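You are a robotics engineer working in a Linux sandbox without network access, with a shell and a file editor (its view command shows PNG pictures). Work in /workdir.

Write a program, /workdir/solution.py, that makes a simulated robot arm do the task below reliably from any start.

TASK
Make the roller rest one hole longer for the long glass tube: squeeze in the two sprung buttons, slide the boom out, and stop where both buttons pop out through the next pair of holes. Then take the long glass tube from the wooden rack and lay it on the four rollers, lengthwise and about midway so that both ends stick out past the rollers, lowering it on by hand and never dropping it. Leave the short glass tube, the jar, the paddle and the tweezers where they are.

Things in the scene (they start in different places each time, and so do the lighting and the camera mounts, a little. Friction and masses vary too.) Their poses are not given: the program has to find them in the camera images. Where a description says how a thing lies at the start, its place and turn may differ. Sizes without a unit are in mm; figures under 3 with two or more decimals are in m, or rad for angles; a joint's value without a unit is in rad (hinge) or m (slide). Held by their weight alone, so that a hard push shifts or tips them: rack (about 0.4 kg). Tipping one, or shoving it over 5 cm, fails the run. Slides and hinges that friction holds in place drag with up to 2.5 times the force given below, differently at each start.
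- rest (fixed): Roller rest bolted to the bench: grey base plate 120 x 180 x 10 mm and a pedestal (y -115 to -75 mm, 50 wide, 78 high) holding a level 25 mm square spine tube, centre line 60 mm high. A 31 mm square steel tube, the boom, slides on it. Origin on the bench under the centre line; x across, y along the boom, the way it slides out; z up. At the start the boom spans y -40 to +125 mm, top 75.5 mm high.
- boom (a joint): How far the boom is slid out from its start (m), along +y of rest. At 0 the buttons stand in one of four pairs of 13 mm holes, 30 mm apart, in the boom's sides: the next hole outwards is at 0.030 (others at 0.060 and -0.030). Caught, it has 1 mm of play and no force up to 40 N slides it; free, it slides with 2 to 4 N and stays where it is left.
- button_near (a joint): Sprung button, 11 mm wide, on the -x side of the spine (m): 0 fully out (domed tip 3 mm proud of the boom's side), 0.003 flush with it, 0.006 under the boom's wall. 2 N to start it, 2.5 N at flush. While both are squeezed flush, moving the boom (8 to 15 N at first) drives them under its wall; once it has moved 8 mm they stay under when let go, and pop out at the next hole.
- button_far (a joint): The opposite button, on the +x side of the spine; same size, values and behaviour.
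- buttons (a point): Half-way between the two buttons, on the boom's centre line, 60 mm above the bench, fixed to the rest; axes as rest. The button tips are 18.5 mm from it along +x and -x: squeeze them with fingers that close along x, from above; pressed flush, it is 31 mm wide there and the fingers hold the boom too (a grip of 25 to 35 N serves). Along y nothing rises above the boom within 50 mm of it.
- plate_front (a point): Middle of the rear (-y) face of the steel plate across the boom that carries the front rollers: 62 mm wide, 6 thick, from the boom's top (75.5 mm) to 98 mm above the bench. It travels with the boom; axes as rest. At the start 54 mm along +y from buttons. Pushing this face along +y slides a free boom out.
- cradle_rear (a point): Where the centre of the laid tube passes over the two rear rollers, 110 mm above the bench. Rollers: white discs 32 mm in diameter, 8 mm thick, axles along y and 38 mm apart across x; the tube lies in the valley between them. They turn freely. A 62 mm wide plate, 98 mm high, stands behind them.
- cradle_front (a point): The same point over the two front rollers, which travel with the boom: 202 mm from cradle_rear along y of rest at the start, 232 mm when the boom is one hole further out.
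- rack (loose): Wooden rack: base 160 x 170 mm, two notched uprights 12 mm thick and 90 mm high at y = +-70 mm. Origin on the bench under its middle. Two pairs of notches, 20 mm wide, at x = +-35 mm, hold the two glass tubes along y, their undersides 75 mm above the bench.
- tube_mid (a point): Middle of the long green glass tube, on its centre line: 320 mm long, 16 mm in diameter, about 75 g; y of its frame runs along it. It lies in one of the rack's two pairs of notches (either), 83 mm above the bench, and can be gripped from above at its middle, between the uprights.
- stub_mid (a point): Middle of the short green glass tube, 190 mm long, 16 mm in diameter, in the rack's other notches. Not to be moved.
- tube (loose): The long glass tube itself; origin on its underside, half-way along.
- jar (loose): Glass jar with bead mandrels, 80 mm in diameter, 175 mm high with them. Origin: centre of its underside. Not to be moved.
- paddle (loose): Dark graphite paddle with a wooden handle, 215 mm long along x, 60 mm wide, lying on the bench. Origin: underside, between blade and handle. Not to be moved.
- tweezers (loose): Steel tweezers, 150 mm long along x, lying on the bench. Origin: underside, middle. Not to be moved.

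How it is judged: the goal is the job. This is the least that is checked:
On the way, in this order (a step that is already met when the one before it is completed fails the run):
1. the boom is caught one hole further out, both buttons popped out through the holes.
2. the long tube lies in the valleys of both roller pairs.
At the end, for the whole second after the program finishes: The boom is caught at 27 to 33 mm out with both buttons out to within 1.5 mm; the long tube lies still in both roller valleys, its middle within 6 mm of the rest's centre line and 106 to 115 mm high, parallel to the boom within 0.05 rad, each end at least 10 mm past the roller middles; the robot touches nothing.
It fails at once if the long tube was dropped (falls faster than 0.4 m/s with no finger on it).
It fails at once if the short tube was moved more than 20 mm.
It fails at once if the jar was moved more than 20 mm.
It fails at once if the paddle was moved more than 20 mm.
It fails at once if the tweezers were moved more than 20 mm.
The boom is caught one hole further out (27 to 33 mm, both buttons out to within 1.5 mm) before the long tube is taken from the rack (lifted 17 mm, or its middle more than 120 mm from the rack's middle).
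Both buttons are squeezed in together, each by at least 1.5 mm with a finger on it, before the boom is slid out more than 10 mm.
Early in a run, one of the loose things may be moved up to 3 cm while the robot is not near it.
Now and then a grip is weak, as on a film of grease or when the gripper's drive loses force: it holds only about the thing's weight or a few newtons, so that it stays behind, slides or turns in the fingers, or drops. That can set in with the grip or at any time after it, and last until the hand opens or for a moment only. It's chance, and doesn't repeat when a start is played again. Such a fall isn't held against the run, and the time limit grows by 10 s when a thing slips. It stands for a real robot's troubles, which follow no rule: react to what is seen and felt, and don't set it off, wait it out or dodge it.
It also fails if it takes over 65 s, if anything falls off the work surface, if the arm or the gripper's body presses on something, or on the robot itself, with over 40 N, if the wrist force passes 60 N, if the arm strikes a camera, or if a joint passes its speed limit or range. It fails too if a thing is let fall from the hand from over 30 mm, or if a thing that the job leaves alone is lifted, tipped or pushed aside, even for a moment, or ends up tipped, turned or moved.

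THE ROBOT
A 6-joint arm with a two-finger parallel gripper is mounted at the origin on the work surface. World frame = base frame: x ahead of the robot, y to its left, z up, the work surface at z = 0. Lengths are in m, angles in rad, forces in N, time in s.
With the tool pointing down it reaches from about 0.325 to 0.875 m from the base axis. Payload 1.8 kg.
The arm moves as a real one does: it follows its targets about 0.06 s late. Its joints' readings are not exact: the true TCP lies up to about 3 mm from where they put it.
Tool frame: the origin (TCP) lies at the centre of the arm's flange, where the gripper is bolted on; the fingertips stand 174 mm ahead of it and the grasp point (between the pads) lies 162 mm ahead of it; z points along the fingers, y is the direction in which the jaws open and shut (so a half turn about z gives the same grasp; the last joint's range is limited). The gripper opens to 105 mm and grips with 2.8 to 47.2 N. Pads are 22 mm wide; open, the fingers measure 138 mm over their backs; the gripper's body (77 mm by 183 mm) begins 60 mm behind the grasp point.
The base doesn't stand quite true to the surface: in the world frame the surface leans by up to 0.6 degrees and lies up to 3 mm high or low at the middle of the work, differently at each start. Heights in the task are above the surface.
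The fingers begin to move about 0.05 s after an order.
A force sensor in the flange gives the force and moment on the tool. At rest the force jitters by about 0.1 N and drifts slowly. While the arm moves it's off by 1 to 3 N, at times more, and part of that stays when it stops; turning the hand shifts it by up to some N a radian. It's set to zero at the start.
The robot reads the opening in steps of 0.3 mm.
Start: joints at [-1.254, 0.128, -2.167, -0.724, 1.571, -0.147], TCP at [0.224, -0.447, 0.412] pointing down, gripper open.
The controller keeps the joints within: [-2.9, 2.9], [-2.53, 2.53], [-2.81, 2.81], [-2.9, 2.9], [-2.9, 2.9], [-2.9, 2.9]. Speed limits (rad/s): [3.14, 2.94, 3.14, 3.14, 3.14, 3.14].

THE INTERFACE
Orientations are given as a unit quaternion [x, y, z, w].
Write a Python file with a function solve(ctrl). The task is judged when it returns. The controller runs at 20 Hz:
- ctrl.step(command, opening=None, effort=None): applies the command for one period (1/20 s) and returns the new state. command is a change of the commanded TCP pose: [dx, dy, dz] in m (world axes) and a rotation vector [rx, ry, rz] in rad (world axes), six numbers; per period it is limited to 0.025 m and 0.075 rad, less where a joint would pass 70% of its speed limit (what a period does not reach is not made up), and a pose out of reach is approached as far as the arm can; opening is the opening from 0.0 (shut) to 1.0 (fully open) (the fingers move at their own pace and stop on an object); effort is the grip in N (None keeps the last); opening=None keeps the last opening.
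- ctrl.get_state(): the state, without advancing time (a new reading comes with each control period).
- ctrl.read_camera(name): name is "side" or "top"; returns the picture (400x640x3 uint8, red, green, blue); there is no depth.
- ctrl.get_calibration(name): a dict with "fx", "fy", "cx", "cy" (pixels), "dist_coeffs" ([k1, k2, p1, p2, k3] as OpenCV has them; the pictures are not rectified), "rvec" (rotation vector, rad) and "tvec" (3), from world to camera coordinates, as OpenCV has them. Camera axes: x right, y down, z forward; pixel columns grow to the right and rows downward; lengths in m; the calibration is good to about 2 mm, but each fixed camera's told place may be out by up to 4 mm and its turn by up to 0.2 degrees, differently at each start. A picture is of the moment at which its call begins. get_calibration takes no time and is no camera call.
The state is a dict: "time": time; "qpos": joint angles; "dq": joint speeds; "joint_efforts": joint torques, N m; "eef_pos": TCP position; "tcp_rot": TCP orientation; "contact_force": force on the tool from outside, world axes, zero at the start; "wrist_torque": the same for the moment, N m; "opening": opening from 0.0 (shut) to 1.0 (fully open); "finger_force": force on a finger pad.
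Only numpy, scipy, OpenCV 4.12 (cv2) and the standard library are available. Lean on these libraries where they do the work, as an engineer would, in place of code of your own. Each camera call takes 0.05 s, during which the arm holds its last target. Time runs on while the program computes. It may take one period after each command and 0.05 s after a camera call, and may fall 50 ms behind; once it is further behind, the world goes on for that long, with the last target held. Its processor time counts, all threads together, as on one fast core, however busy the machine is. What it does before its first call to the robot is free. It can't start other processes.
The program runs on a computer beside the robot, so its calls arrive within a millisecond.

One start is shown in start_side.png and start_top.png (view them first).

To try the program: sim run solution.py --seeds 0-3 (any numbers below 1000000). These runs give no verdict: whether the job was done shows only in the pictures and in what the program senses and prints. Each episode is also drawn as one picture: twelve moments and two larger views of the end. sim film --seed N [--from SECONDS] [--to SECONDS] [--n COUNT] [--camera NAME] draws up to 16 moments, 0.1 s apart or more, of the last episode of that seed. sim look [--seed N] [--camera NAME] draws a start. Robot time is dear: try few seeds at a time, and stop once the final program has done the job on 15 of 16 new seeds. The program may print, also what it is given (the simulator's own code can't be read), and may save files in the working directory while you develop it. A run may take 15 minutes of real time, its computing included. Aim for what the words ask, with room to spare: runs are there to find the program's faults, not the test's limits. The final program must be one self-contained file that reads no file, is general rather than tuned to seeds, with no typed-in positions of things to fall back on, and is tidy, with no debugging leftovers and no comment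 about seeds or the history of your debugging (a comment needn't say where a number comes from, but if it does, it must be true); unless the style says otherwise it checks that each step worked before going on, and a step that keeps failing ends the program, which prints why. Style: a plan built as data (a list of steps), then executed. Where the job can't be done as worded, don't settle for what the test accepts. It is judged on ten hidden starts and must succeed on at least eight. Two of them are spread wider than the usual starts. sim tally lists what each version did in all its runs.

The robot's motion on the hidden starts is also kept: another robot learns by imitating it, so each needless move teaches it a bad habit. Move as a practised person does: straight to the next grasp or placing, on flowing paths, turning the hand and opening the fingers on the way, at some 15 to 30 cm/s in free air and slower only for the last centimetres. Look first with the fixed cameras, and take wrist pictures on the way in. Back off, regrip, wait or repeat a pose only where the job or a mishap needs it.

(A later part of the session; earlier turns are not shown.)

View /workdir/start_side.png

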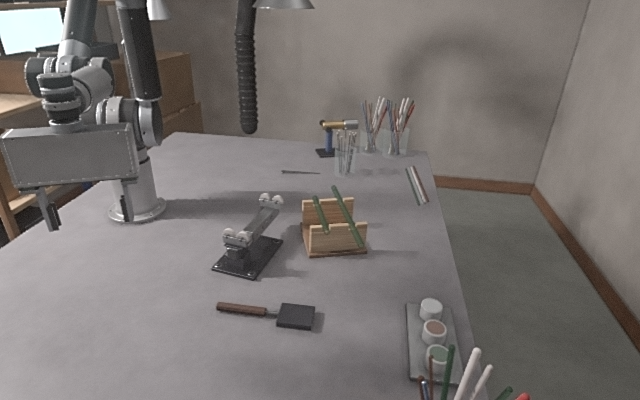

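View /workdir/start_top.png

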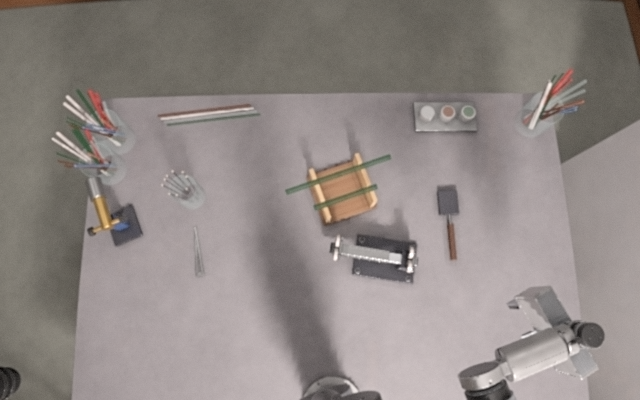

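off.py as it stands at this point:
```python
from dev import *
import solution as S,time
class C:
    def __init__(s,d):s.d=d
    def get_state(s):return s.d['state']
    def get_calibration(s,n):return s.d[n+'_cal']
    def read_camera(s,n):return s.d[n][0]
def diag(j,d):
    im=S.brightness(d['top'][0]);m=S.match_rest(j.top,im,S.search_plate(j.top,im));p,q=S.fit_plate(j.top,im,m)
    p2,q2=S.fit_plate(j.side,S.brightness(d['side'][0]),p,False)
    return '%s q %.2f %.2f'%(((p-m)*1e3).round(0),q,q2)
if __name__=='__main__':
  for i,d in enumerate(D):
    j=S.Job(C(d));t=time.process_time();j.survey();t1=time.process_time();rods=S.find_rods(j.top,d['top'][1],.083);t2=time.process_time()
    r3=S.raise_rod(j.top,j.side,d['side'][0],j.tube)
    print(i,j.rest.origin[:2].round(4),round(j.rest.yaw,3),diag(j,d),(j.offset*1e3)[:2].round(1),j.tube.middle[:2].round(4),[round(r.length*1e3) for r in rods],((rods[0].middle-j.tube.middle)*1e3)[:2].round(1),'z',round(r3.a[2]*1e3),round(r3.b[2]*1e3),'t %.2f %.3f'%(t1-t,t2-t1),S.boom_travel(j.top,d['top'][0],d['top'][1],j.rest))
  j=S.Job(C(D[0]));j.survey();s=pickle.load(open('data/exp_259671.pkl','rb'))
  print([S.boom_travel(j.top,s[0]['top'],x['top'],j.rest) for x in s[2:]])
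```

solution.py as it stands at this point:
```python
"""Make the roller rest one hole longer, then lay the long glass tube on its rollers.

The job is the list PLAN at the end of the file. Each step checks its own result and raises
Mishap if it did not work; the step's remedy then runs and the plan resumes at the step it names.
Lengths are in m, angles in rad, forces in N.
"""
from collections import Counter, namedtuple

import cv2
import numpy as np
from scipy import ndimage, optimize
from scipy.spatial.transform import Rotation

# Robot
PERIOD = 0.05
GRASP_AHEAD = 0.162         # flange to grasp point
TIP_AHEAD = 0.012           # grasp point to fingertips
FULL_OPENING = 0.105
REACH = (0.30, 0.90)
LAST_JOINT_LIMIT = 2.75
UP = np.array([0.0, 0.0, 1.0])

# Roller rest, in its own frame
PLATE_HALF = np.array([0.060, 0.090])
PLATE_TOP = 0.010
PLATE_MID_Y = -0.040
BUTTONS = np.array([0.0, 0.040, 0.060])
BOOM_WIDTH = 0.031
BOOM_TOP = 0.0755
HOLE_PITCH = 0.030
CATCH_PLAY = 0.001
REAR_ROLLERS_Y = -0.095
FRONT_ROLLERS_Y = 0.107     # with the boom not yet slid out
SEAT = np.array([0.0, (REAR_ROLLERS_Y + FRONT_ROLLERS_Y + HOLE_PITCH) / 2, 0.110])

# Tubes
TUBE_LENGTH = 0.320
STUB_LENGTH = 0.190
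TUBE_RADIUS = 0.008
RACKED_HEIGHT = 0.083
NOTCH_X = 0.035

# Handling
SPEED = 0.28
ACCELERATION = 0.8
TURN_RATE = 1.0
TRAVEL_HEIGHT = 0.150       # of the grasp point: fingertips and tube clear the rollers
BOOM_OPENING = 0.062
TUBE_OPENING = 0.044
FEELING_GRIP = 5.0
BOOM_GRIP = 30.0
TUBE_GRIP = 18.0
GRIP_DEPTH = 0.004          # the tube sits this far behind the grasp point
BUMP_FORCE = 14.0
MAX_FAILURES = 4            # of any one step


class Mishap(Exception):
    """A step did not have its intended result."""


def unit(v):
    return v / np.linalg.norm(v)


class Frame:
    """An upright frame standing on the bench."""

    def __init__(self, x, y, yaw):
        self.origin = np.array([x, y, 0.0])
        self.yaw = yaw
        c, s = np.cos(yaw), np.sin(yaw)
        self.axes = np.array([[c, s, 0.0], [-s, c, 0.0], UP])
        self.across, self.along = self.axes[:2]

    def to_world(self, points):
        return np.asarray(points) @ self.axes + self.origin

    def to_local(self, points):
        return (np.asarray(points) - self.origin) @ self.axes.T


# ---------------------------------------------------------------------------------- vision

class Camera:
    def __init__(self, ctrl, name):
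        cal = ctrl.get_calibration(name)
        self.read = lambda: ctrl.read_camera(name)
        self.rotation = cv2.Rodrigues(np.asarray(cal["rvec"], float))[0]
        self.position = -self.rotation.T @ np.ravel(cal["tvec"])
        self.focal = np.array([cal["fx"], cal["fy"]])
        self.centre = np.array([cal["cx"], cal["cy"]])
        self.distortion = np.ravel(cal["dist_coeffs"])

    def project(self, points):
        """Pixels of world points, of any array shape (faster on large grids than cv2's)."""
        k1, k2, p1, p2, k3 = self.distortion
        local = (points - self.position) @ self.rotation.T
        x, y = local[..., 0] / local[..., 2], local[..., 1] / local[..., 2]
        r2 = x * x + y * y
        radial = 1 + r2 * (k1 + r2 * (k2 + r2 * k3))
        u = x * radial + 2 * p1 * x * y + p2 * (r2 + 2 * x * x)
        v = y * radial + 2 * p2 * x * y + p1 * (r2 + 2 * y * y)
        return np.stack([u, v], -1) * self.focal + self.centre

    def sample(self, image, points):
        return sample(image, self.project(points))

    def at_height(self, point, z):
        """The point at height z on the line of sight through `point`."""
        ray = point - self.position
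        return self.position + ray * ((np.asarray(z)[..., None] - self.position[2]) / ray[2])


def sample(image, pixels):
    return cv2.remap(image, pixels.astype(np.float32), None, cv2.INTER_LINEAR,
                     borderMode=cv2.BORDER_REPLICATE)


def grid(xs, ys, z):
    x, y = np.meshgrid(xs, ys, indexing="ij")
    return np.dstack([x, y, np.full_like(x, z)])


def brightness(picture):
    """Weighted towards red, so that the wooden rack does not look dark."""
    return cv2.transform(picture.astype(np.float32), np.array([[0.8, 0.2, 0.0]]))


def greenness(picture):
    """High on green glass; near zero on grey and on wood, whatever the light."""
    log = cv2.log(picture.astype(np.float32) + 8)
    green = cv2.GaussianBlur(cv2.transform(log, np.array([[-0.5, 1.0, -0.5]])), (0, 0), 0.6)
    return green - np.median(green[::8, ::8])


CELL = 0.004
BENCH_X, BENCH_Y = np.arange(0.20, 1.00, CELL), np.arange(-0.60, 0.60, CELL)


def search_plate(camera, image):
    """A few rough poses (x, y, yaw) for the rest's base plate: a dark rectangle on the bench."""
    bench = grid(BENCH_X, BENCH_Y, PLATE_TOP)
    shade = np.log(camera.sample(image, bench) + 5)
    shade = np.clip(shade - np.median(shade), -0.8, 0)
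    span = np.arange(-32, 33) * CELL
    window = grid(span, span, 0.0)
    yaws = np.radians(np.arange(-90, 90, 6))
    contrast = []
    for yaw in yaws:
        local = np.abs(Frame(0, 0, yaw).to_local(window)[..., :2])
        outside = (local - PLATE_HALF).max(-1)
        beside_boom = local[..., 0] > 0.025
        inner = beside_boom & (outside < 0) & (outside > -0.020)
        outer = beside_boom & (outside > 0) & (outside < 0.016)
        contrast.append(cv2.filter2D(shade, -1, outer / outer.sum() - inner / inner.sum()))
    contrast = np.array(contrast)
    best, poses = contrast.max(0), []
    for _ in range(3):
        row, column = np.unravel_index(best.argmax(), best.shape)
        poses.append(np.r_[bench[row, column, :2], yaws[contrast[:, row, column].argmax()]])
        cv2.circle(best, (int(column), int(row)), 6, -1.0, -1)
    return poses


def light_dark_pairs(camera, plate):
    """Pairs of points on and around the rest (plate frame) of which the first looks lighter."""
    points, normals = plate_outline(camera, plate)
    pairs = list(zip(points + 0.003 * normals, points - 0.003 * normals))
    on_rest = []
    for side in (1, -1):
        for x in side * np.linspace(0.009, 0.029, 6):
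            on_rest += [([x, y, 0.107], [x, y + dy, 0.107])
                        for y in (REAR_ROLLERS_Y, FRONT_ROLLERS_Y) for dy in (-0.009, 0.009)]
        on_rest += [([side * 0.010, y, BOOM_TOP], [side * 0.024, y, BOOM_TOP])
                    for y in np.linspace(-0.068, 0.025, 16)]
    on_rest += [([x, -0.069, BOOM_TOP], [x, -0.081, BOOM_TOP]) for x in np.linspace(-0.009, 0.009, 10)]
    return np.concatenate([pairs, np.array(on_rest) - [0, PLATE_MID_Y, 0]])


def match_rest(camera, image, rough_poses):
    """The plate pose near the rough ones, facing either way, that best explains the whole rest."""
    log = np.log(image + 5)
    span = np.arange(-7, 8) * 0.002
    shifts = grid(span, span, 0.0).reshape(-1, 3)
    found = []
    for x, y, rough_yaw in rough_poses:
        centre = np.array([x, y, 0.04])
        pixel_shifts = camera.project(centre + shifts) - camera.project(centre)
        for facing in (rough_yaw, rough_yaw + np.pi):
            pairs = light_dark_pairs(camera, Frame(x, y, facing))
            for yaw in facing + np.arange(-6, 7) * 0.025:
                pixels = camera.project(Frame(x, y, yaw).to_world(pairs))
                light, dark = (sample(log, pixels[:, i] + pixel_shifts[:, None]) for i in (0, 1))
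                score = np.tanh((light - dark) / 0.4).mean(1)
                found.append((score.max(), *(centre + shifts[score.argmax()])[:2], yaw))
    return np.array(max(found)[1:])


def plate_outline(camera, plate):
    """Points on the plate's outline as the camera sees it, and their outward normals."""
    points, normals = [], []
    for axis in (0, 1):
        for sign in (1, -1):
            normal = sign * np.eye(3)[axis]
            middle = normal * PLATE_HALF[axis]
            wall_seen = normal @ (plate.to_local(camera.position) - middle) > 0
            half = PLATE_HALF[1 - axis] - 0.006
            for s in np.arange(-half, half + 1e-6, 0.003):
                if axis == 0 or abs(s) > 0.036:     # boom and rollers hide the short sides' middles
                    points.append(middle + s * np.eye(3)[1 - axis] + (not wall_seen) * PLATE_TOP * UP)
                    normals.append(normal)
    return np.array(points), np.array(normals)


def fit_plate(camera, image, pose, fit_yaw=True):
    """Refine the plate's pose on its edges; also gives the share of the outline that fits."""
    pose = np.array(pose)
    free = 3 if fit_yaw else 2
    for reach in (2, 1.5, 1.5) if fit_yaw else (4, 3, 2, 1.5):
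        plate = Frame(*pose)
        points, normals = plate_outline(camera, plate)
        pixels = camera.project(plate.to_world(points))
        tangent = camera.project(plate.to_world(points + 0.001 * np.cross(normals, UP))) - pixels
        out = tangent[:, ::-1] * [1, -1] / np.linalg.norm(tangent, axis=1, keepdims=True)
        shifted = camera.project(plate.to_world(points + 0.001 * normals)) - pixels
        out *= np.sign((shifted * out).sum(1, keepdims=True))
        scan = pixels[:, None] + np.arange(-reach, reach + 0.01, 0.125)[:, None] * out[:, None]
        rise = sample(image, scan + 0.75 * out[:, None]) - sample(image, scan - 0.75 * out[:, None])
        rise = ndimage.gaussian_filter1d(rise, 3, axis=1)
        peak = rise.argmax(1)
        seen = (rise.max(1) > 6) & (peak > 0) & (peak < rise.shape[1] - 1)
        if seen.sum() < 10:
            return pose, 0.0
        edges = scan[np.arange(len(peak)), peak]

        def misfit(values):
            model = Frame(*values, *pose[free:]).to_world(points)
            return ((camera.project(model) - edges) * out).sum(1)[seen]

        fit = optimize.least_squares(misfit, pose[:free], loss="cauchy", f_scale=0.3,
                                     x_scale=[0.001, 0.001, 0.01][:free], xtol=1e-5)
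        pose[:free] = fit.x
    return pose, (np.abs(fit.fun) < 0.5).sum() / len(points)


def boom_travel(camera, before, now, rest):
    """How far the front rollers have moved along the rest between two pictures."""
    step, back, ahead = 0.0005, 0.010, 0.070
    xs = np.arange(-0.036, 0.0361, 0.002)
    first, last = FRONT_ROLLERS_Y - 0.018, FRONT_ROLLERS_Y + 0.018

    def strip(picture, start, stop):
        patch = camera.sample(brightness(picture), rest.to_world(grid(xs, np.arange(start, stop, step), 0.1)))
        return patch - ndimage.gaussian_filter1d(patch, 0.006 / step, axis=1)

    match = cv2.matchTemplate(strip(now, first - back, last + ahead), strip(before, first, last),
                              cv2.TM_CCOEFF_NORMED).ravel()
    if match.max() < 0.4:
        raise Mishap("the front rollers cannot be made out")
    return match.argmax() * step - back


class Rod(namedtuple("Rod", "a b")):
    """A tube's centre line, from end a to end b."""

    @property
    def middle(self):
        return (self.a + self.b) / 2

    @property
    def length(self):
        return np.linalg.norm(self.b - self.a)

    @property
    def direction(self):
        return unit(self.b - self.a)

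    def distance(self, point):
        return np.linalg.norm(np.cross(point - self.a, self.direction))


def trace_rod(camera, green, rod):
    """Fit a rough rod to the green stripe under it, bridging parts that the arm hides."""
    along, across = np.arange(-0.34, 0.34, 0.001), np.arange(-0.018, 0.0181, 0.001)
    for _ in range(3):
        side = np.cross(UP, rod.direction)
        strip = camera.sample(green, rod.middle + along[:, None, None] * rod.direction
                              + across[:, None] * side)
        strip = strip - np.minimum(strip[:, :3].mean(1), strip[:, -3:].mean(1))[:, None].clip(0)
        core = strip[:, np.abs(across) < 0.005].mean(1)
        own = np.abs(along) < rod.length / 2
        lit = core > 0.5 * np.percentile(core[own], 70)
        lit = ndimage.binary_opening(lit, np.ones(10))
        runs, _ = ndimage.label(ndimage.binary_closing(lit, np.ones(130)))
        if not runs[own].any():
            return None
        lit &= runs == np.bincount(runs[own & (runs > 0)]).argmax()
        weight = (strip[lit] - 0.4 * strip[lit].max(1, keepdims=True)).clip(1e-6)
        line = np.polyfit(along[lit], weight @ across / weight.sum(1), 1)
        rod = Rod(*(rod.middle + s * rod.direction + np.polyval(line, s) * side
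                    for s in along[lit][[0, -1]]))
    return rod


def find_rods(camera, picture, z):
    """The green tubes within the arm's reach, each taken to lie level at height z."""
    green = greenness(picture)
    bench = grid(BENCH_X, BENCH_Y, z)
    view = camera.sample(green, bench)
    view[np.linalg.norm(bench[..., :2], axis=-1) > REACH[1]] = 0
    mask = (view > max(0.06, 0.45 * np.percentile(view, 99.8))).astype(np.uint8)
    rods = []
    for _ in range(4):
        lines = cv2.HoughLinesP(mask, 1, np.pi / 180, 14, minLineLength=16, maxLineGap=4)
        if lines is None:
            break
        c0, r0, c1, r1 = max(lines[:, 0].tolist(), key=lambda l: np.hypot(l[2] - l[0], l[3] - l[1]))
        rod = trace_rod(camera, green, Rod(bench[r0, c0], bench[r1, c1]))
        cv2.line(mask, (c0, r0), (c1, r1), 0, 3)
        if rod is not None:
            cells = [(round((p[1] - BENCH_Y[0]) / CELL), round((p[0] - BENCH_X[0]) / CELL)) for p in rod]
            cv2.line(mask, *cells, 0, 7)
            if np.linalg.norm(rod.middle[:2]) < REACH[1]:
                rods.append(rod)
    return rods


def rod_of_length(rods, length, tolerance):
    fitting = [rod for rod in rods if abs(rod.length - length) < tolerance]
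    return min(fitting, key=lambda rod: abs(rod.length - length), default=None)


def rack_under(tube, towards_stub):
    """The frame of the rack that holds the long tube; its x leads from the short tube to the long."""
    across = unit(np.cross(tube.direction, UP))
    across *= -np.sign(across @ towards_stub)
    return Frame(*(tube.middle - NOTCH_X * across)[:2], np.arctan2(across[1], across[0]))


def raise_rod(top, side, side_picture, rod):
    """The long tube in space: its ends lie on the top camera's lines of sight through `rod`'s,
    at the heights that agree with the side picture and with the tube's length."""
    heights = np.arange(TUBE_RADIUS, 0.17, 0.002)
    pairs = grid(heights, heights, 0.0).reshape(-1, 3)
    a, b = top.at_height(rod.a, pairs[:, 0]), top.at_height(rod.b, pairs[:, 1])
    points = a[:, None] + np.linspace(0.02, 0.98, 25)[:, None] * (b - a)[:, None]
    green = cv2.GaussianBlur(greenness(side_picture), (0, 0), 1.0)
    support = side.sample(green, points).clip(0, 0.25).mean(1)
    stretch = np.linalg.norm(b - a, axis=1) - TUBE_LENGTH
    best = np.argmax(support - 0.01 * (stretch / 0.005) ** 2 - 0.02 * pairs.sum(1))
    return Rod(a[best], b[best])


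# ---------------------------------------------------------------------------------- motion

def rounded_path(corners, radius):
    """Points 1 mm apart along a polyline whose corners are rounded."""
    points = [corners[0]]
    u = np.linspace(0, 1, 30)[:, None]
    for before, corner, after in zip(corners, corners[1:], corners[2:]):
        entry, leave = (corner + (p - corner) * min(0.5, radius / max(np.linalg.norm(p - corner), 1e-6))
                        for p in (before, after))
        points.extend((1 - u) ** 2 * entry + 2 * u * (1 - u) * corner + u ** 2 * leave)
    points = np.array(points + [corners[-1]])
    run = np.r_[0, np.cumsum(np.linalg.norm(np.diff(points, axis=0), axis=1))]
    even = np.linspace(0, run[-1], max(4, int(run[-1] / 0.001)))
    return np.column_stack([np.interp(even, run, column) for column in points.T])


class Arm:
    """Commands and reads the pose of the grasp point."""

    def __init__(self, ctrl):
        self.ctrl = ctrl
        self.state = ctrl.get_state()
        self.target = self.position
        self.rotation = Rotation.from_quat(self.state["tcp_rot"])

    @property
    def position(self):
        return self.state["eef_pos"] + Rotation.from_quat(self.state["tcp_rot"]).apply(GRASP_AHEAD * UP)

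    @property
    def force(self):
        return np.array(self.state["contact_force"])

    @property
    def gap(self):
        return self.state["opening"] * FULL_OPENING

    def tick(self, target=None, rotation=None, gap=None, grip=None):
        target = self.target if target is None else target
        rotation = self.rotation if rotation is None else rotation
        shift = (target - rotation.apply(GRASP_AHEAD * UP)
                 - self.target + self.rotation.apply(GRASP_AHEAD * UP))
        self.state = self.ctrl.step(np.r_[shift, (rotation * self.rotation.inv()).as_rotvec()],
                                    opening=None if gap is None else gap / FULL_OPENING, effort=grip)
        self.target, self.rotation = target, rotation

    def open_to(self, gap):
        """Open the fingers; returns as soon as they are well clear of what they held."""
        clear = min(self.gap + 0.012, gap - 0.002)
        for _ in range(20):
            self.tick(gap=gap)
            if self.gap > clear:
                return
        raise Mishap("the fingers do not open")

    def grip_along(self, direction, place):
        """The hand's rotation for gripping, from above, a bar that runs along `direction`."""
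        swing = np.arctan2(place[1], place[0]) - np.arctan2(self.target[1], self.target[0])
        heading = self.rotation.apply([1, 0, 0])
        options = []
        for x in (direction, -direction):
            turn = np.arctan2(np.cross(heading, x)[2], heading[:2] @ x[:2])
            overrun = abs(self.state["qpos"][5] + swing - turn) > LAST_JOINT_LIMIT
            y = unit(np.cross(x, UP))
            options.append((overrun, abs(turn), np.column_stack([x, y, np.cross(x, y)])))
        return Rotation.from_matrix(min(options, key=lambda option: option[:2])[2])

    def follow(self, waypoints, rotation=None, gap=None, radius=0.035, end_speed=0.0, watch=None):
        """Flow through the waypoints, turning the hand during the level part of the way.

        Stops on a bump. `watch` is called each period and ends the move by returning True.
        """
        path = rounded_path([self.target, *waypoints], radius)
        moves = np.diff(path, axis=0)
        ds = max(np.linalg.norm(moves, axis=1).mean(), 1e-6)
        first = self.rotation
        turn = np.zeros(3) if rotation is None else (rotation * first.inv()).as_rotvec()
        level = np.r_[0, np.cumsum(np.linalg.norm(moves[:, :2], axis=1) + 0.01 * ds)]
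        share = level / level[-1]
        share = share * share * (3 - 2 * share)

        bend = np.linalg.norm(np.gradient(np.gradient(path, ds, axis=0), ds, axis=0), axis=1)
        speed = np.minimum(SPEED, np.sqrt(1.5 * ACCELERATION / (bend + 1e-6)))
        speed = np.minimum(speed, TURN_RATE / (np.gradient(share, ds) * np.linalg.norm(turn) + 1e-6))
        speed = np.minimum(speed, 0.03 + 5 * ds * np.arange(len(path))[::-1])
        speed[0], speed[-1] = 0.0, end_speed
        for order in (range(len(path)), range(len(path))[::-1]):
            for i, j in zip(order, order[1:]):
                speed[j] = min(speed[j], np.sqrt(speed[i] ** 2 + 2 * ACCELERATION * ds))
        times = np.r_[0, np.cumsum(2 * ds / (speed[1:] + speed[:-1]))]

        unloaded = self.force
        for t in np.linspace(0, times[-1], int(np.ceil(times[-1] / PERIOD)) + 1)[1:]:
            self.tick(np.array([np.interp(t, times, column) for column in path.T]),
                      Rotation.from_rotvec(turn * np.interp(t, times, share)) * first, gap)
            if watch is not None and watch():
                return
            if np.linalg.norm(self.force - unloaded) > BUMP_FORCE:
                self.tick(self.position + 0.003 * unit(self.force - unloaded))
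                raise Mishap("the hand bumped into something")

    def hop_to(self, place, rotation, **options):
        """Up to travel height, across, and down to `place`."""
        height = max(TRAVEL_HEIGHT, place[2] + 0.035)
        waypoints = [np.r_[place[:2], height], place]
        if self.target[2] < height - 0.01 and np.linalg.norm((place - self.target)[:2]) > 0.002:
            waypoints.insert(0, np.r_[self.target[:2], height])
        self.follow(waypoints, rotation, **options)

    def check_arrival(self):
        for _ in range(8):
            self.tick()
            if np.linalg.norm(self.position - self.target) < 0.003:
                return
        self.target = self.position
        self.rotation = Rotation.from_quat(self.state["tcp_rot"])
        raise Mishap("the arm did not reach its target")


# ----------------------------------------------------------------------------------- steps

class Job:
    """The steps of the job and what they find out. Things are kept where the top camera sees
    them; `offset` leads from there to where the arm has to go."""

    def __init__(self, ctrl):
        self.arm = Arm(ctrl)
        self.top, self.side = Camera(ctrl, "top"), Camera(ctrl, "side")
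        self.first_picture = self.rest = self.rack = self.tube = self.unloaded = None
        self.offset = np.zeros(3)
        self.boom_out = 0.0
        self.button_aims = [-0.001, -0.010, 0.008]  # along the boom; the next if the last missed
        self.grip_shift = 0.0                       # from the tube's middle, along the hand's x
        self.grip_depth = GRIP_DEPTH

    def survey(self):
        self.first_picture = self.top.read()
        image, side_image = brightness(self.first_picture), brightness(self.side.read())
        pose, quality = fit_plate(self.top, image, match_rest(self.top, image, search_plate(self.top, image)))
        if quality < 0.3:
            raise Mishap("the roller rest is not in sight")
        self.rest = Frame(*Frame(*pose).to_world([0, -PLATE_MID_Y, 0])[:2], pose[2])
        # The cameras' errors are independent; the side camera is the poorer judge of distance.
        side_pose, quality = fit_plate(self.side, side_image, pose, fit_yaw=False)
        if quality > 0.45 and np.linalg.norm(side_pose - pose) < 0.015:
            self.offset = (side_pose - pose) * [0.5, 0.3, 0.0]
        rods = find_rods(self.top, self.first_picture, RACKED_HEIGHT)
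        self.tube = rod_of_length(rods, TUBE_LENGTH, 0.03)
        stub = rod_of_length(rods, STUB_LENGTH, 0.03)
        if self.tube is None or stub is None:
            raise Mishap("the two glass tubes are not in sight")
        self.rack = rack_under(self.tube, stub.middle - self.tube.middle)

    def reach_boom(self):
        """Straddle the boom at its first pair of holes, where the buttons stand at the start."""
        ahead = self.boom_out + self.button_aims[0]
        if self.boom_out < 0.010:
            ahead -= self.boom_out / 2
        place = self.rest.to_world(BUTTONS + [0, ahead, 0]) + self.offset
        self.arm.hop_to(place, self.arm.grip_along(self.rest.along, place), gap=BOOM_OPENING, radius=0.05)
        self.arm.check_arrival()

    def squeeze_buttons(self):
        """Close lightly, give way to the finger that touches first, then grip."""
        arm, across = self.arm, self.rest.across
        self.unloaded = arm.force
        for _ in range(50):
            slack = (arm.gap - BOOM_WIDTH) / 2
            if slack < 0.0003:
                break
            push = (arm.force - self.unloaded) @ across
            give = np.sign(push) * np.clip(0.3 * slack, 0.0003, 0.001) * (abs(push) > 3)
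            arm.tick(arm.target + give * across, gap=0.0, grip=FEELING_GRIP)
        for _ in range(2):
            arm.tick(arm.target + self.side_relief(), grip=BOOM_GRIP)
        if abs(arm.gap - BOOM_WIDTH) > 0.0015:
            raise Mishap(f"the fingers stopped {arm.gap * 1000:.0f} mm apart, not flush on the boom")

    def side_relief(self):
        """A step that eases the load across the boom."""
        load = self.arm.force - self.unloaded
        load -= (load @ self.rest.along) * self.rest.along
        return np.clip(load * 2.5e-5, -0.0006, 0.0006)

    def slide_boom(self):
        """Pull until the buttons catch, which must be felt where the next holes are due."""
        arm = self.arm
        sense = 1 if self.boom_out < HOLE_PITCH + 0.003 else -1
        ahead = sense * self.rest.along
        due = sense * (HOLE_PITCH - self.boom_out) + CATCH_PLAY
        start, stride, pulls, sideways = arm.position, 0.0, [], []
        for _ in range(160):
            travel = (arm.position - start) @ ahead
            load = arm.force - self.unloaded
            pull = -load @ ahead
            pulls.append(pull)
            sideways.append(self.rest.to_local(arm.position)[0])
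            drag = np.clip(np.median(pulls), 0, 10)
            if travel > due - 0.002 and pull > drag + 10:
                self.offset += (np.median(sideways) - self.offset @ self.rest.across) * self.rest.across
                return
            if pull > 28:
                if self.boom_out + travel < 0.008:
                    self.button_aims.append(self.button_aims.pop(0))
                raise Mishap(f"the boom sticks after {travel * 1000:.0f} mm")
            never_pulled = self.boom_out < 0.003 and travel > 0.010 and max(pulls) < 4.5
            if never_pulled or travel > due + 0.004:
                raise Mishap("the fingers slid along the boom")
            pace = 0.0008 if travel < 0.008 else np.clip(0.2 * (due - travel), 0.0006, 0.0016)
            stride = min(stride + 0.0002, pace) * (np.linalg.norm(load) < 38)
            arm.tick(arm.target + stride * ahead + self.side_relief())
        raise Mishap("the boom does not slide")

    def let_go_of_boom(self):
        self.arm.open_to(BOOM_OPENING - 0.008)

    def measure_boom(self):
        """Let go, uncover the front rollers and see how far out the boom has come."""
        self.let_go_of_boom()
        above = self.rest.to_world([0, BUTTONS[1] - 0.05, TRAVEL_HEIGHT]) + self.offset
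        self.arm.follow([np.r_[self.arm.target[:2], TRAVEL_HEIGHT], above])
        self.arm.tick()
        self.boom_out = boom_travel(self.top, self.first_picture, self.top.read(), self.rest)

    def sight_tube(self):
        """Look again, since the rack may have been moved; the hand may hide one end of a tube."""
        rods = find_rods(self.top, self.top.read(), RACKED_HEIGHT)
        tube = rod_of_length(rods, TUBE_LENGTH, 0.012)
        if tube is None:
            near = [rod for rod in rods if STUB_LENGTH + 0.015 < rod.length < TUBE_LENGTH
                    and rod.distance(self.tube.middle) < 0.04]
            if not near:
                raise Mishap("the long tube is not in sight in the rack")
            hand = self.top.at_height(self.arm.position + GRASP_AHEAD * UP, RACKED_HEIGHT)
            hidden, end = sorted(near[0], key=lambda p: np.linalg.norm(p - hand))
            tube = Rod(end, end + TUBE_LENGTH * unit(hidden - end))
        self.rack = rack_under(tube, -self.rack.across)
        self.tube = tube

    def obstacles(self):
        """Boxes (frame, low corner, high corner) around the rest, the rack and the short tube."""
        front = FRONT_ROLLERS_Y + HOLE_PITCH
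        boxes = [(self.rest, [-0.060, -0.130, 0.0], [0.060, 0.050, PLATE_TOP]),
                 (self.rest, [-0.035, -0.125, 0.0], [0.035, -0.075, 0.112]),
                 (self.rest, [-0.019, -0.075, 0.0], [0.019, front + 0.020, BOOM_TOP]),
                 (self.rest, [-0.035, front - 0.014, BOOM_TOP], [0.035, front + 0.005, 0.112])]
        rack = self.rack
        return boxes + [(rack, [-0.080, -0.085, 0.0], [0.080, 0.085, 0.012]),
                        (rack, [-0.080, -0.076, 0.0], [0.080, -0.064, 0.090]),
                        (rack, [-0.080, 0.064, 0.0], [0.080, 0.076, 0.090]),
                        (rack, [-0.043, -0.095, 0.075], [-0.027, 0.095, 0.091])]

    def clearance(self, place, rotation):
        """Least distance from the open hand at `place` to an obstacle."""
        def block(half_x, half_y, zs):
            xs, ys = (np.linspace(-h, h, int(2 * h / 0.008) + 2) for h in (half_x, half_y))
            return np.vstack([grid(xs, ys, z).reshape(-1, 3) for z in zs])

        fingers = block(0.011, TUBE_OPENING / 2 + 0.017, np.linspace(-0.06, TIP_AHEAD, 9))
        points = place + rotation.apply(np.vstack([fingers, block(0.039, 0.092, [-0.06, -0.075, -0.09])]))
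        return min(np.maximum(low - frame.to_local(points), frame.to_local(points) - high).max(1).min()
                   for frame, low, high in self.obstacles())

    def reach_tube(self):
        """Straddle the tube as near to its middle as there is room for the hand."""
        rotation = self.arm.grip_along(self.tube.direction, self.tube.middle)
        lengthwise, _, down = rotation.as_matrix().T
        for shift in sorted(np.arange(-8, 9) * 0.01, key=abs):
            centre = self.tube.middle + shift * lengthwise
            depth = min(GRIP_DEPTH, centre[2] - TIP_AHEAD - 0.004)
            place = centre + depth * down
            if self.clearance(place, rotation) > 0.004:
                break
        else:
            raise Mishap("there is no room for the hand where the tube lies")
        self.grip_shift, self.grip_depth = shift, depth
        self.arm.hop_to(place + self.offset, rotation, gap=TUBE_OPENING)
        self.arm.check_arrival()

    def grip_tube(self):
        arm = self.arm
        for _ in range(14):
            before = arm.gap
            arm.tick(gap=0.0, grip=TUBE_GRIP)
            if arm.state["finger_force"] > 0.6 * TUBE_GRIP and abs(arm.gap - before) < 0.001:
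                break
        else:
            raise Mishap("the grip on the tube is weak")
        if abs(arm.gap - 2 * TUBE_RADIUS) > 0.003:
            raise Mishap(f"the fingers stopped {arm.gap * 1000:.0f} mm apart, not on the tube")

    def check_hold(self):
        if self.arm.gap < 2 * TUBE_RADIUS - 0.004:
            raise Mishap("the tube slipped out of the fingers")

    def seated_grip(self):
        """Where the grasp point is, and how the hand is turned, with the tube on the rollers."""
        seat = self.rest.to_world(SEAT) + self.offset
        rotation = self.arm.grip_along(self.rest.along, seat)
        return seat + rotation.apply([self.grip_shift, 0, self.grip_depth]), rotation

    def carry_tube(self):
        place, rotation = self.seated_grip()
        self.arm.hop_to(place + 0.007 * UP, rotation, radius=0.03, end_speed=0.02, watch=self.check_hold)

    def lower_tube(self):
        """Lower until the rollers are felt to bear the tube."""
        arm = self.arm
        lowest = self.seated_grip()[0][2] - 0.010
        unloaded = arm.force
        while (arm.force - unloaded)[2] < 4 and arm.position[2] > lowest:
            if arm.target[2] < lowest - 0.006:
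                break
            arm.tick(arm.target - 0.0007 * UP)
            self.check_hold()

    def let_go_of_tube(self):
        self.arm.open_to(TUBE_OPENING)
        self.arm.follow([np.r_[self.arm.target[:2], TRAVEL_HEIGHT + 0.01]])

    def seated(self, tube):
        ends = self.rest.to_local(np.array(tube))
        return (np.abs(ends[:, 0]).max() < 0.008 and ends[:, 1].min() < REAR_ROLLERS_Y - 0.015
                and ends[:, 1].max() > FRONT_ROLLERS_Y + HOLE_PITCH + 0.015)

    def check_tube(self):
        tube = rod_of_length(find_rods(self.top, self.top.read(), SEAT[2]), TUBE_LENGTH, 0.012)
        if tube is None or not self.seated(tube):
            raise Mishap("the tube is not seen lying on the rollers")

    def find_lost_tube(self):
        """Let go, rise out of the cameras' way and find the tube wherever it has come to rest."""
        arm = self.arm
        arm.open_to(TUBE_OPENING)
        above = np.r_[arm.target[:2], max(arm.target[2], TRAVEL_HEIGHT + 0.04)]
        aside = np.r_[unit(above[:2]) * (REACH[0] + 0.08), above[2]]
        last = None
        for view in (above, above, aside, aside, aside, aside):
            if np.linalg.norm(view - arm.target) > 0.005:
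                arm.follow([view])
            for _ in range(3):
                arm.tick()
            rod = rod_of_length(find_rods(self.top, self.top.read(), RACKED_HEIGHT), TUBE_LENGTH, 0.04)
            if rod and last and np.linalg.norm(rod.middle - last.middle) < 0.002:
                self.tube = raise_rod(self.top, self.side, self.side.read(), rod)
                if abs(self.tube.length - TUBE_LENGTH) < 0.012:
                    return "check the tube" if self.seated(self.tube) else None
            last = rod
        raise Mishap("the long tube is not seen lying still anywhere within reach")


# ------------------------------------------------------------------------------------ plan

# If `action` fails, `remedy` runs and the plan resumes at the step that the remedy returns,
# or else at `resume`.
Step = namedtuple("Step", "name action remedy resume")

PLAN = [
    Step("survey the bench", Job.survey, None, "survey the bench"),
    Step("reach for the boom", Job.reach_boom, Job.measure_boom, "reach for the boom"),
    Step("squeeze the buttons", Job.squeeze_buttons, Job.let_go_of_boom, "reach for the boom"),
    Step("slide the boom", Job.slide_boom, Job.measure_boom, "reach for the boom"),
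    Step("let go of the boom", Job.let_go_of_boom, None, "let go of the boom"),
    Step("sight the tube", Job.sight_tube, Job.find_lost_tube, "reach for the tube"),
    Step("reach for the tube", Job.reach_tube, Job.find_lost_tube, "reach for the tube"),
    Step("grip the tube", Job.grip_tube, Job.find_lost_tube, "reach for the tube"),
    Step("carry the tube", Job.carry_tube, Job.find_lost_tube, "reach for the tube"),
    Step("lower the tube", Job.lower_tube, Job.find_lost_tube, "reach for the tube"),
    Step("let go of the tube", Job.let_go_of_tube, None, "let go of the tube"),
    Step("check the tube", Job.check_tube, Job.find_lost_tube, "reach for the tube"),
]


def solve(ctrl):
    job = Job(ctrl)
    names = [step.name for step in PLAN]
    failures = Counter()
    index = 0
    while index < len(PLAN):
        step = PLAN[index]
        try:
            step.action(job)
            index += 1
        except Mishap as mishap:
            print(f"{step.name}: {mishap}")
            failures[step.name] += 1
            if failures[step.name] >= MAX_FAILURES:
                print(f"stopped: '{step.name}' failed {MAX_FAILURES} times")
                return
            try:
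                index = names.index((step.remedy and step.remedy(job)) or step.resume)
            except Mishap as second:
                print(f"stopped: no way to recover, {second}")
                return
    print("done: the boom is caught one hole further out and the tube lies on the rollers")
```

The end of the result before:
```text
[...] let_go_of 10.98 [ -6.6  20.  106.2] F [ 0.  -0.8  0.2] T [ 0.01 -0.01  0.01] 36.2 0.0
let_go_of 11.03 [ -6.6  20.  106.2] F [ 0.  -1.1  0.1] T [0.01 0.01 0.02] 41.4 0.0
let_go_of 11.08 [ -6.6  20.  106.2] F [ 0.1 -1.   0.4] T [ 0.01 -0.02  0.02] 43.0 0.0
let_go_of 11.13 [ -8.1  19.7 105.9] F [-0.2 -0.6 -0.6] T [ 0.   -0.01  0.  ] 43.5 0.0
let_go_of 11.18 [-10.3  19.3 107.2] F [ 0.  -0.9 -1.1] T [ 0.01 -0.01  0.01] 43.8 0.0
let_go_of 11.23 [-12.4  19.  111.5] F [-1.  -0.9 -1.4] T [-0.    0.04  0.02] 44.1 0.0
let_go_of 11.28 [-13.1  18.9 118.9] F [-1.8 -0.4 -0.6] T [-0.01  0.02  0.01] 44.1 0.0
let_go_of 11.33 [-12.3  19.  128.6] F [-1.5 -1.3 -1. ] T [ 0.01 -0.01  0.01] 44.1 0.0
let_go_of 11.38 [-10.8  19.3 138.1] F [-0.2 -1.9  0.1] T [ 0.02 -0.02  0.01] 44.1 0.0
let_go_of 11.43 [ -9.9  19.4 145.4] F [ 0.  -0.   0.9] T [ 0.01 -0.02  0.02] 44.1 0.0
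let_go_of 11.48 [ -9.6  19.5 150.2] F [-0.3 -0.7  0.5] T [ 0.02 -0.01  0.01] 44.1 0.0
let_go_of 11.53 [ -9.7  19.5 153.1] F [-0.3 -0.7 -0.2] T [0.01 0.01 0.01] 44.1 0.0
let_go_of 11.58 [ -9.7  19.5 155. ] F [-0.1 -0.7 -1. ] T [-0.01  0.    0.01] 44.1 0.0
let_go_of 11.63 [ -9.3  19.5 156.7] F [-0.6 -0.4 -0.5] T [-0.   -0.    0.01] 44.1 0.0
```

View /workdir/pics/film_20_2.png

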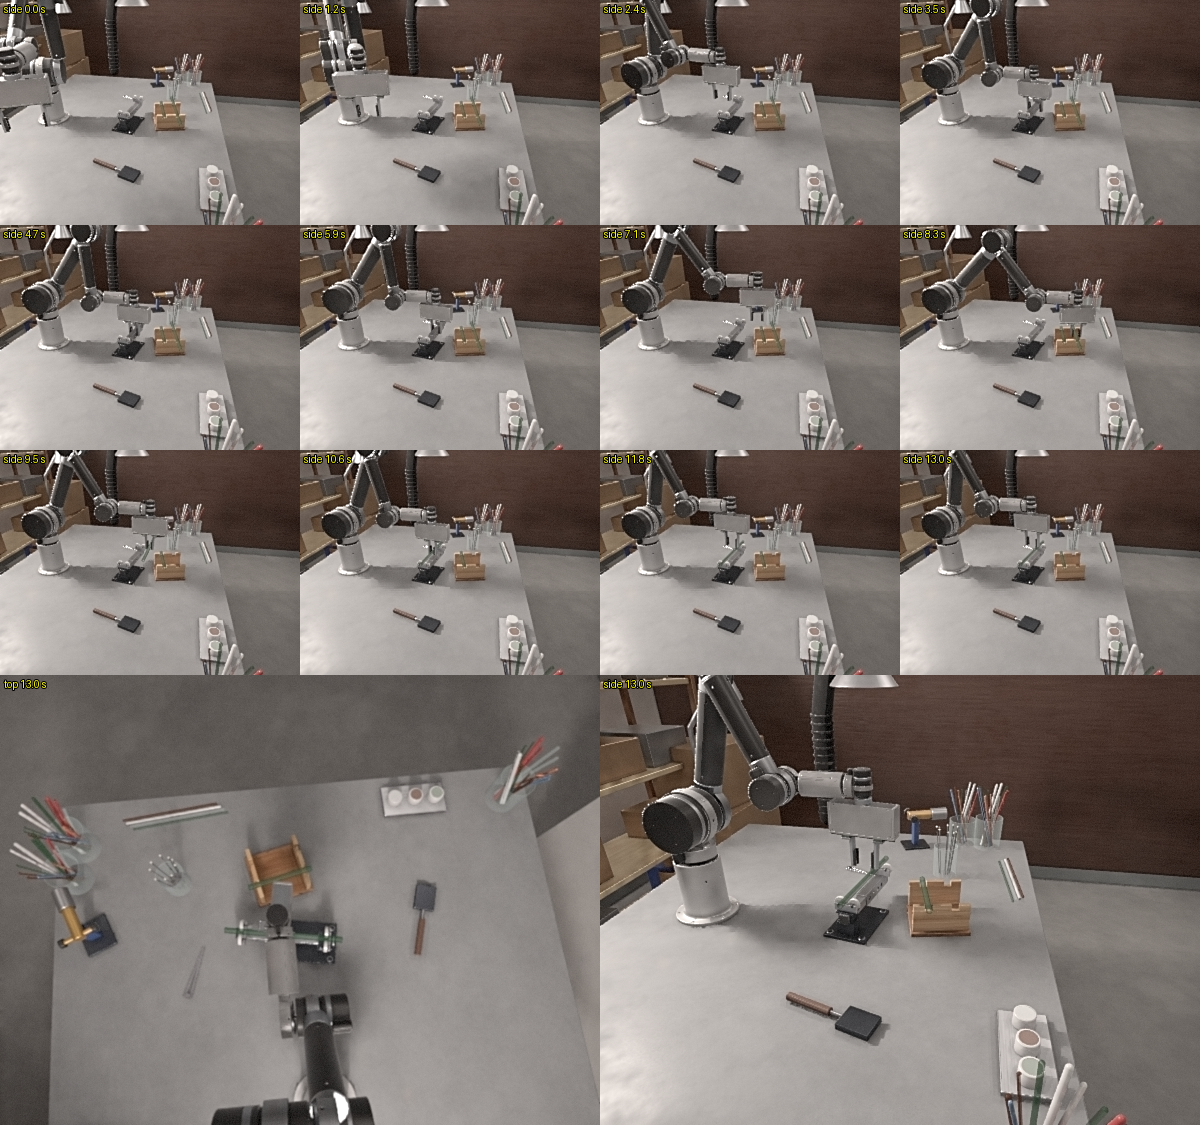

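```bash
cd /workdir; python3 - <<'E'
s=open('solution.py').read()
def rep(a,b):
    global s
    assert s.count(a)==1,(a,s.count(a)); s=s.replace(a,b)
a=s.index('def raise_rod');b=s.index('# ---------------------------------------------------------------------------------- motion')
s=s[:a]+'''def rod_support(camera, green, a, b, pixel_shift):
    """How well the picture shows green from a to b and none beyond, for arrays of candidates."""
    ends, middle = np.linspace(0.005, 0.06, 6), np.linspace(0.1, 0.9, 12)
    shares = np.r_[ends, 1 - ends, middle, -ends, 1 + ends]
    weights = np.repeat([1, 1, -1], 12) / 24
    points = a[..., None, :] + shares[:, None] * (b - a)[..., None, :]
    return sample(green.clip(0, 0.2) / 0.2, camera.project(points) + pixel_shift) @ weights


def camera_mismatch(side, side_picture, rod):
    """The pixel shift that lays `rod`, known from the top camera, on the side picture's tube."""
    span = np.arange(-5, 5.1, 0.25)
    shifts = grid(span, span, 0.0).reshape(-1, 1, 3)[..., :2]
    return shifts[rod_support(side, greenness(side_picture), *rod, shifts).argmax(), 0]


def raise_rod(top, side, side_picture, mismatch, rod):
    """The long tube in space: its ends lie on the top camera's lines of sight through `rod`'s,
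    at the heights that agree with the side picture and the tube's length; level if in doubt."""
    heights = np.arange(TUBE_RADIUS, 0.20, 0.002)
    za, zb, _ = grid(heights, heights, 0.0).reshape(-1, 3).T
    a, b = top.at_height(rod.a, za), top.at_height(rod.b, zb)
    stretch = np.linalg.norm(b - a, axis=1) - TUBE_LENGTH
    score = (rod_support(side, greenness(side_picture), a, b, mismatch)
             - 0.02 * (stretch / 0.004) ** 2 - 0.05 * (za != zb))
    return Rod(a[score.argmax()], b[score.argmax()])


'''+s[b:]
rep("np.ones(130)","np.ones(160)")
rep("along, across = np.arange(-0.34, 0.34, 0.001)","along, across = np.arange(-0.40, 0.40, 0.001)")
rep("TUBE_OPENING = 0.044","TUBE_OPENING = 0.054")
rep('''        self.first_picture = self.rest = self.rack = self.tube = self.unloaded = None
''','''        self.first_picture = self.mismatch = self.unloaded = None
        self.rest = self.rack = self.tube = None
        self.decor = []                             # green things on the bench that are not the tubes
''')
rep('''        self.grip_depth = GRIP_DEPTH
''','''        self.grip_depth = GRIP_DEPTH
        self.carry_height = TRAVEL_HEIGHT
''')
rep('''        self.first_picture = self.top.read()
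        image, side_image = brightness(self.first_picture), brightness(self.side.read())
        pose, quality = fit_plate(self.top, image, match_rest(self.top, image, search_plate(self.top, image)))
''','''        self.first_picture, side_picture = self.top.read(), self.side.read()
        image = brightness(self.first_picture)
        pose = match_rest(self.top, image, search_plate(self.top, image))
        pose, quality = fit_plate(self.top, image, pose)
''')
rep("fit_plate(self.side, side_image,","fit_plate(self.side, brightness(side_picture),")
rep('''        self.rack = rack_under(self.tube, stub.middle - self.tube.middle)
''','''        self.rack = rack_under(self.tube, stub.middle - self.tube.middle)
        self.decor = [rod for rod in rods if np.linalg.norm(rod.middle - self.rack.origin) > 0.15]
        self.mismatch = camera_mismatch(self.side, side_picture, self.tube)

    def tubes_in_view(self):
        return [rod for rod in find_rods(self.top, self.top.read(), RACKED_HEIGHT)
                if not any(max(map(other.distance, rod)) < 0.008 for other in self.decor)]
''')
rep('''        rods = find_rods(self.top, self.top.read(), RACKED_HEIGHT)
        tube = rod_of''','''        rods = self.tubes_in_view()
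        tube = rod_of''')
rep("rod_of_length(find_rods(self.top, self.top.read(), RACKED_HEIGHT), TUBE_LENGTH, 0.04)","rod_of_length(self.tubes_in_view(), TUBE_LENGTH, 0.05)")
rep("self.side.read(), rod)","self.side.read(), self.mismatch, rod)")
rep('''    def hop_to(self, place, rotation, **options):
        """Up to travel height, across, and down to `place`."""
        height = max(TRAVEL_HEIGHT, place[2] + 0.035)
''','''    def hop_to(self, place, rotation, height=TRAVEL_HEIGHT, **options):
        """Up to `height`, across, and down to `place`."""
        height = max(height, place[2] + 0.035)
''')
rep('''        self.arm.hop_to(place + 0.007 * UP, rotation, radius=0.03, end_speed=0.02, watch=self.check_hold)
''','''        self.arm.hop_to(place + 0.005 * UP, rotation, self.carry_height,
                        radius=0.03, end_speed=0.02, watch=self.check_hold)

    def regain_tube(self):
        """After a bump with the tube still in hand, keep hold of it; otherwise look for it."""
        if not self.holding():
            return self.find_lost_tube()
        to_go = self.arm.position - self.seated_grip()[0]
        if np.linalg.norm(to_go[:2]) < 0.008 and to_go[2] < 0.020:
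            return "let go of the tube"
        self.carry_height += 0.03
        return "carry the tube"
''')
rep('''    def check_hold(self):
        if self.arm.gap < 2 * TUBE_RADIUS - 0.004:
''','''    def holding(self):
        return self.arm.gap > 2 * TUBE_RADIUS - 0.004

    def check_hold(self):
        if not self.holding():
''')
a=s.index('        lowest = self.seated_grip');b=s.index('    def let_go_of_tube')
s=s[:a]+'''        seat = self.seated_grip()[0][2]
        unloaded = arm.force
        # An early touch is a tilted tube's low end: a little more force levels it in the fingers.
        while (arm.force - unloaded)[2] < (2.5 if arm.position[2] < seat + 0.005 else 6.0):
            if arm.target[2] < seat - 0.010:
                return      # a weak grip lets the fingers slide on; the last look will tell
            arm.tick(arm.target - 0.0005 * UP)
            self.check_hold()

'''+s[b:]
rep('''    def open_to(self, gap):
        """Open the fingers; returns as soon as they are well clear of what they held."""
        clear = min(self.gap + 0.012, gap - 0.002)
        for _ in range(20):
            self.tick(gap=gap)
''','''    def open_to(self, gap):
        """Stop pressing and open; returns as soon as the fingers are well clear of what they held."""
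        clear = min(self.gap + 0.012, gap - 0.002)
        here = self.position
        for _ in range(20):
            self.tick(here, gap=gap)
''')
rep("self.arm.open_to(BOOM_OPENING - 0.008)","self.arm.open_to(BOOM_OPENING)")
rep("Job.carry_tube, Job.find_lost_tube","Job.carry_tube, Job.regain_tube")
rep('''        Stops on a bump. `watch` is called each period and ends the move by returning True.
''','''        Stops on a bump. `watch` is called each period.
''')
rep('''            if watch is not None and watch():
                return
''','''            if watch is not None:
                watch()
''')
open('solution.py','w').write(s)
E
sed -i "s/d\['side'\]\[0\],j.tube)/d['side'][1],j.mismatch,rods[0])/; s/'z',/j.mismatch,'z',/" off.py; python3 off.py | cut -d']' -f5-; cat solution.py wrap.txt > devrun.py; sim run devrun.py --seeds 4-11 | grep -v drawn
```

```text
 [319, 189, 282] [ 0.2 -0.3] [-2.  -1.5] z 82 82 t 0.57 0.051 0.0
 [317, 186] [ 0.  -0.6] [2.5  2.75] z 82 82 t 0.33 0.025 0.0
 [320, 192] [-0.  0.] [-0.75 -0.25] z 82 82 t 0.38 0.027 0.0
 [318, 188] [0.  0.2] [-0.25 -1.25] z 82 82 t 0.35 0.025 0.0
 [315, 187] [ 0.1 -0.1] [1.25 1.5 ] z 82 82 t 0.33 0.026 0.0
 [316, 190] [0.1 1. ] [-0.5  -0.75] z 82 82 t 0.33 0.024 0.0
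 [321, 193] [ 0.1 -0.1] [ 1.5  -0.75] z 84 84 t 0.34 0.027 0.0
 [320, 188] [-0.  -0.3] [-1.5  -1.25] z 84 84 t 0.36 0.026 0.0
 [318, 191] [ 0. -0.] [-0.5  -0.25] z 82 82 t 0.39 0.026 0.0
 [316, 190] [-0. -0.] [-3.25 -0.5 ] z 82 82 t 0.30 0.024 0.0
 [321, 189] [-0.1  0.7] [-0.5  -3.75] z 82 82 t 0.33 0.025 0.0
 [318, 189] [ 0.1 -0.5] [ 1.75 -1.  ] z 84 84 t 0.34 0.026 0.0
 [321, 187, 276] [0.  0.5] [-1.25 -1.5 ] z 82 82 t 0.33 0.030 0.0
 [319, 192] [0. 0.] [-1.5  -1.25] z 82 82 t 0.32 0.024 0.0
 [317, 189] [-0.  -0.1] [-0.25 -0.5 ] z 82 82 t 0.32 0.024 0.0
 [319, 190] [0.2 0.7] [0.75 1.  ] z 82 82 t 0.31 0.022 0.0

seed 4: ran (12.3 s, 0.4 s of it while the program computed)
  peaks (forces smoothed over 0.04 s; joint_speed as a share of its limit): {'wrist_N': 22.33, 'joint_speed': 0.37}
  printed:
    done: the boom is caught one hole further out and the tube lies on the rollers
    161924 survey@0.0 reach_boom@0.5 squeeze_buttons@3.2 slide_boom@4.1 let_go_of_boom@6.0 sight_tube@6.2 reach_tube@6.2 grip_tube@7.8 carry_tube@8.2 lower_tube@9.6 let_go_of_tube@10.1 check_tube@10.9
    offset [1.5 1.3 0. ] boom 0.0
seed 5: ran (16.5 s, 0.6 s of it while the program computed)
  peaks (forces smoothed over 0.04 s; joint_speed as a share of its limit): {'wrist_N': 26.7, 'joint_speed': 0.34}
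  printed:
    carry the tube: the tube slipped out of the fingers
    done: the boom is caught one hole further out and the tube lies on the rollers
    720385 survey@0.0 reach_boom@0.6 squeeze_buttons@3.6 slide_boom@4.1 let_go_of_boom@6.0 sight_tube@6.2 reach_tube@6.3 grip_tube@8.2 carry_tube@8.6 regain_tube@8.9 reach_tube@10.4 grip_tube@11.7 carry_tube@12.1 lower_tube@13.7 let_go_of_tube@14.2 check_tube@15.1
    offset [-0.8  0.2  0. ] boom 0.0
seed 6: ran (12.79 s, 0.34 s of it while the program computed)
  peaks (forces smoothed over 0.04 s; joint_speed as a share of its limit): {'wrist_N': 24.28, 'joint_speed': 0.36}
  printed:
    done: the boom is caught one hole further out and the tube lies on the rollers
    18070 survey@0.0 reach_boom@0.4 squeeze_buttons@3.4 slide_boom@3.8 let_go_of_boom@5.6 sight_tube@5.8 reach_tube@5.9 grip_tube@8.0 carry_tube@8.3 lower_tube@10.2 let_go_of_tube@10.6 check_tube@11.4
    offset [0.6 2.8 0. ] boom 0.0
seed 7: ran (12.72 s, 0.47 s of it while the program computed)
  peaks (forces smoothed over 0.04 s; joint_speed as a share of its limit): {'wrist_N': 23.61, 'joint_speed': 0.34}
  printed:
    carry the tube: the hand bumped into something
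    done: the boom is caught one hole further out and the tube lies on the rollers
    201172 survey@0.0 reach_boom@0.6 squeeze_buttons@3.8 slide_boom@4.5 let_go_of_boom@6.3 sight_tube@6.5 reach_tube@6.6 grip_tube@8.6 carry_tube@8.9 regain_tube@10.6 let_go_of_tube@10.6 check_tube@11.4
    offset [-0.1  1.6  0. ] boom 0.0
seed 8: ran (14.13 s, 0.38 s of it while the program computed)
  peaks (forces smoothed over 0.04 s; joint_speed as a share of its limit): {'wrist_N': 27.6, 'joint_speed': 0.31}
  printed:
    done: the boom is caught one hole further out and the tube lies on the rollers
    608707 survey@0.0 reach_boom@0.4 squeeze_buttons@3.8 slide_boom@4.3 let_go_of_boom@6.1 sight_tube@6.3 reach_tube@6.3 grip_tube@8.9 carry_tube@9.2 lower_tube@11.4 let_go_of_tube@11.9 check_tube@12.7
    offset [-1.5 -0.8  0. ] boom 0.0
seed 9: ran (16.2 s, 0.35 s of it while the program computed)
  peaks (forces smoothed over 0.04 s; joint_speed as a share of its limit): {'wrist_N': 21.99, 'joint_speed': 0.28}
  printed:
    check the tube: the tube is not seen lying on the rollers
    stopped: no way to recover, the long tube is not seen lying still anywhere within reach
    446391 survey@0.0 reach_boom@0.5 squeeze_buttons@3.0 slide_boom@3.8 let_go_of_boom@5.8 sight_tube@6.0 reach_tube@6.0 grip_tube@8.2 carry_tube@8.6 lower_tube@10.7 let_go_of_tube@11.1 check_tube@11.9 find_lost_tube@11.9
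    offset [-5.2 -0.1  0. ] boom 0.0
seed 10: ran (10.8 s, 0.35 s of it while the program computed)
  peaks (forces smoothed over 0.04 s; joint_speed as a share of its limit): {'wrist_N': 25.86, 'joint_speed': 0.4}
  printed:
    carry the tube: the hand bumped into something
    done: the boom is caught one hole further out and the tube lies on the rollers
    50527 survey@0.0 reach_boom@0.5 squeeze_buttons@2.8 slide_boom@3.4 let_go_of_boom@5.2 sight_tube@5.3 reach_tube@5.4 grip_tube@7.0 carry_tube@7.3 regain_tube@8.7 let_go_of_tube@8.7 check_tube@9.4
    offset [-2.9  3.3  0. ] boom 0.0
seed 11: ran (12.09 s, 0.44 s of it while the program computed)
  peaks (forces smoothed over 0.04 s; joint_speed as a share of its limit): {'wrist_N': 15.22, 'joint_speed': 0.37}
  printed:
    done: the boom is caught one hole further out and the tube lies on the rollers
    35706 survey@0.0 reach_boom@0.5 squeeze_buttons@3.3 slide_boom@3.8 let_go_of_boom@5.6 sight_tube@5.8 reach_tube@5.9 grip_tube@7.5 carry_tube@7.9 lower_tube@9.3 let_go_of_tube@9.9 check_tube@10.7
    offset [3.4 0.1 0. ] boom 0.0
8 run
```

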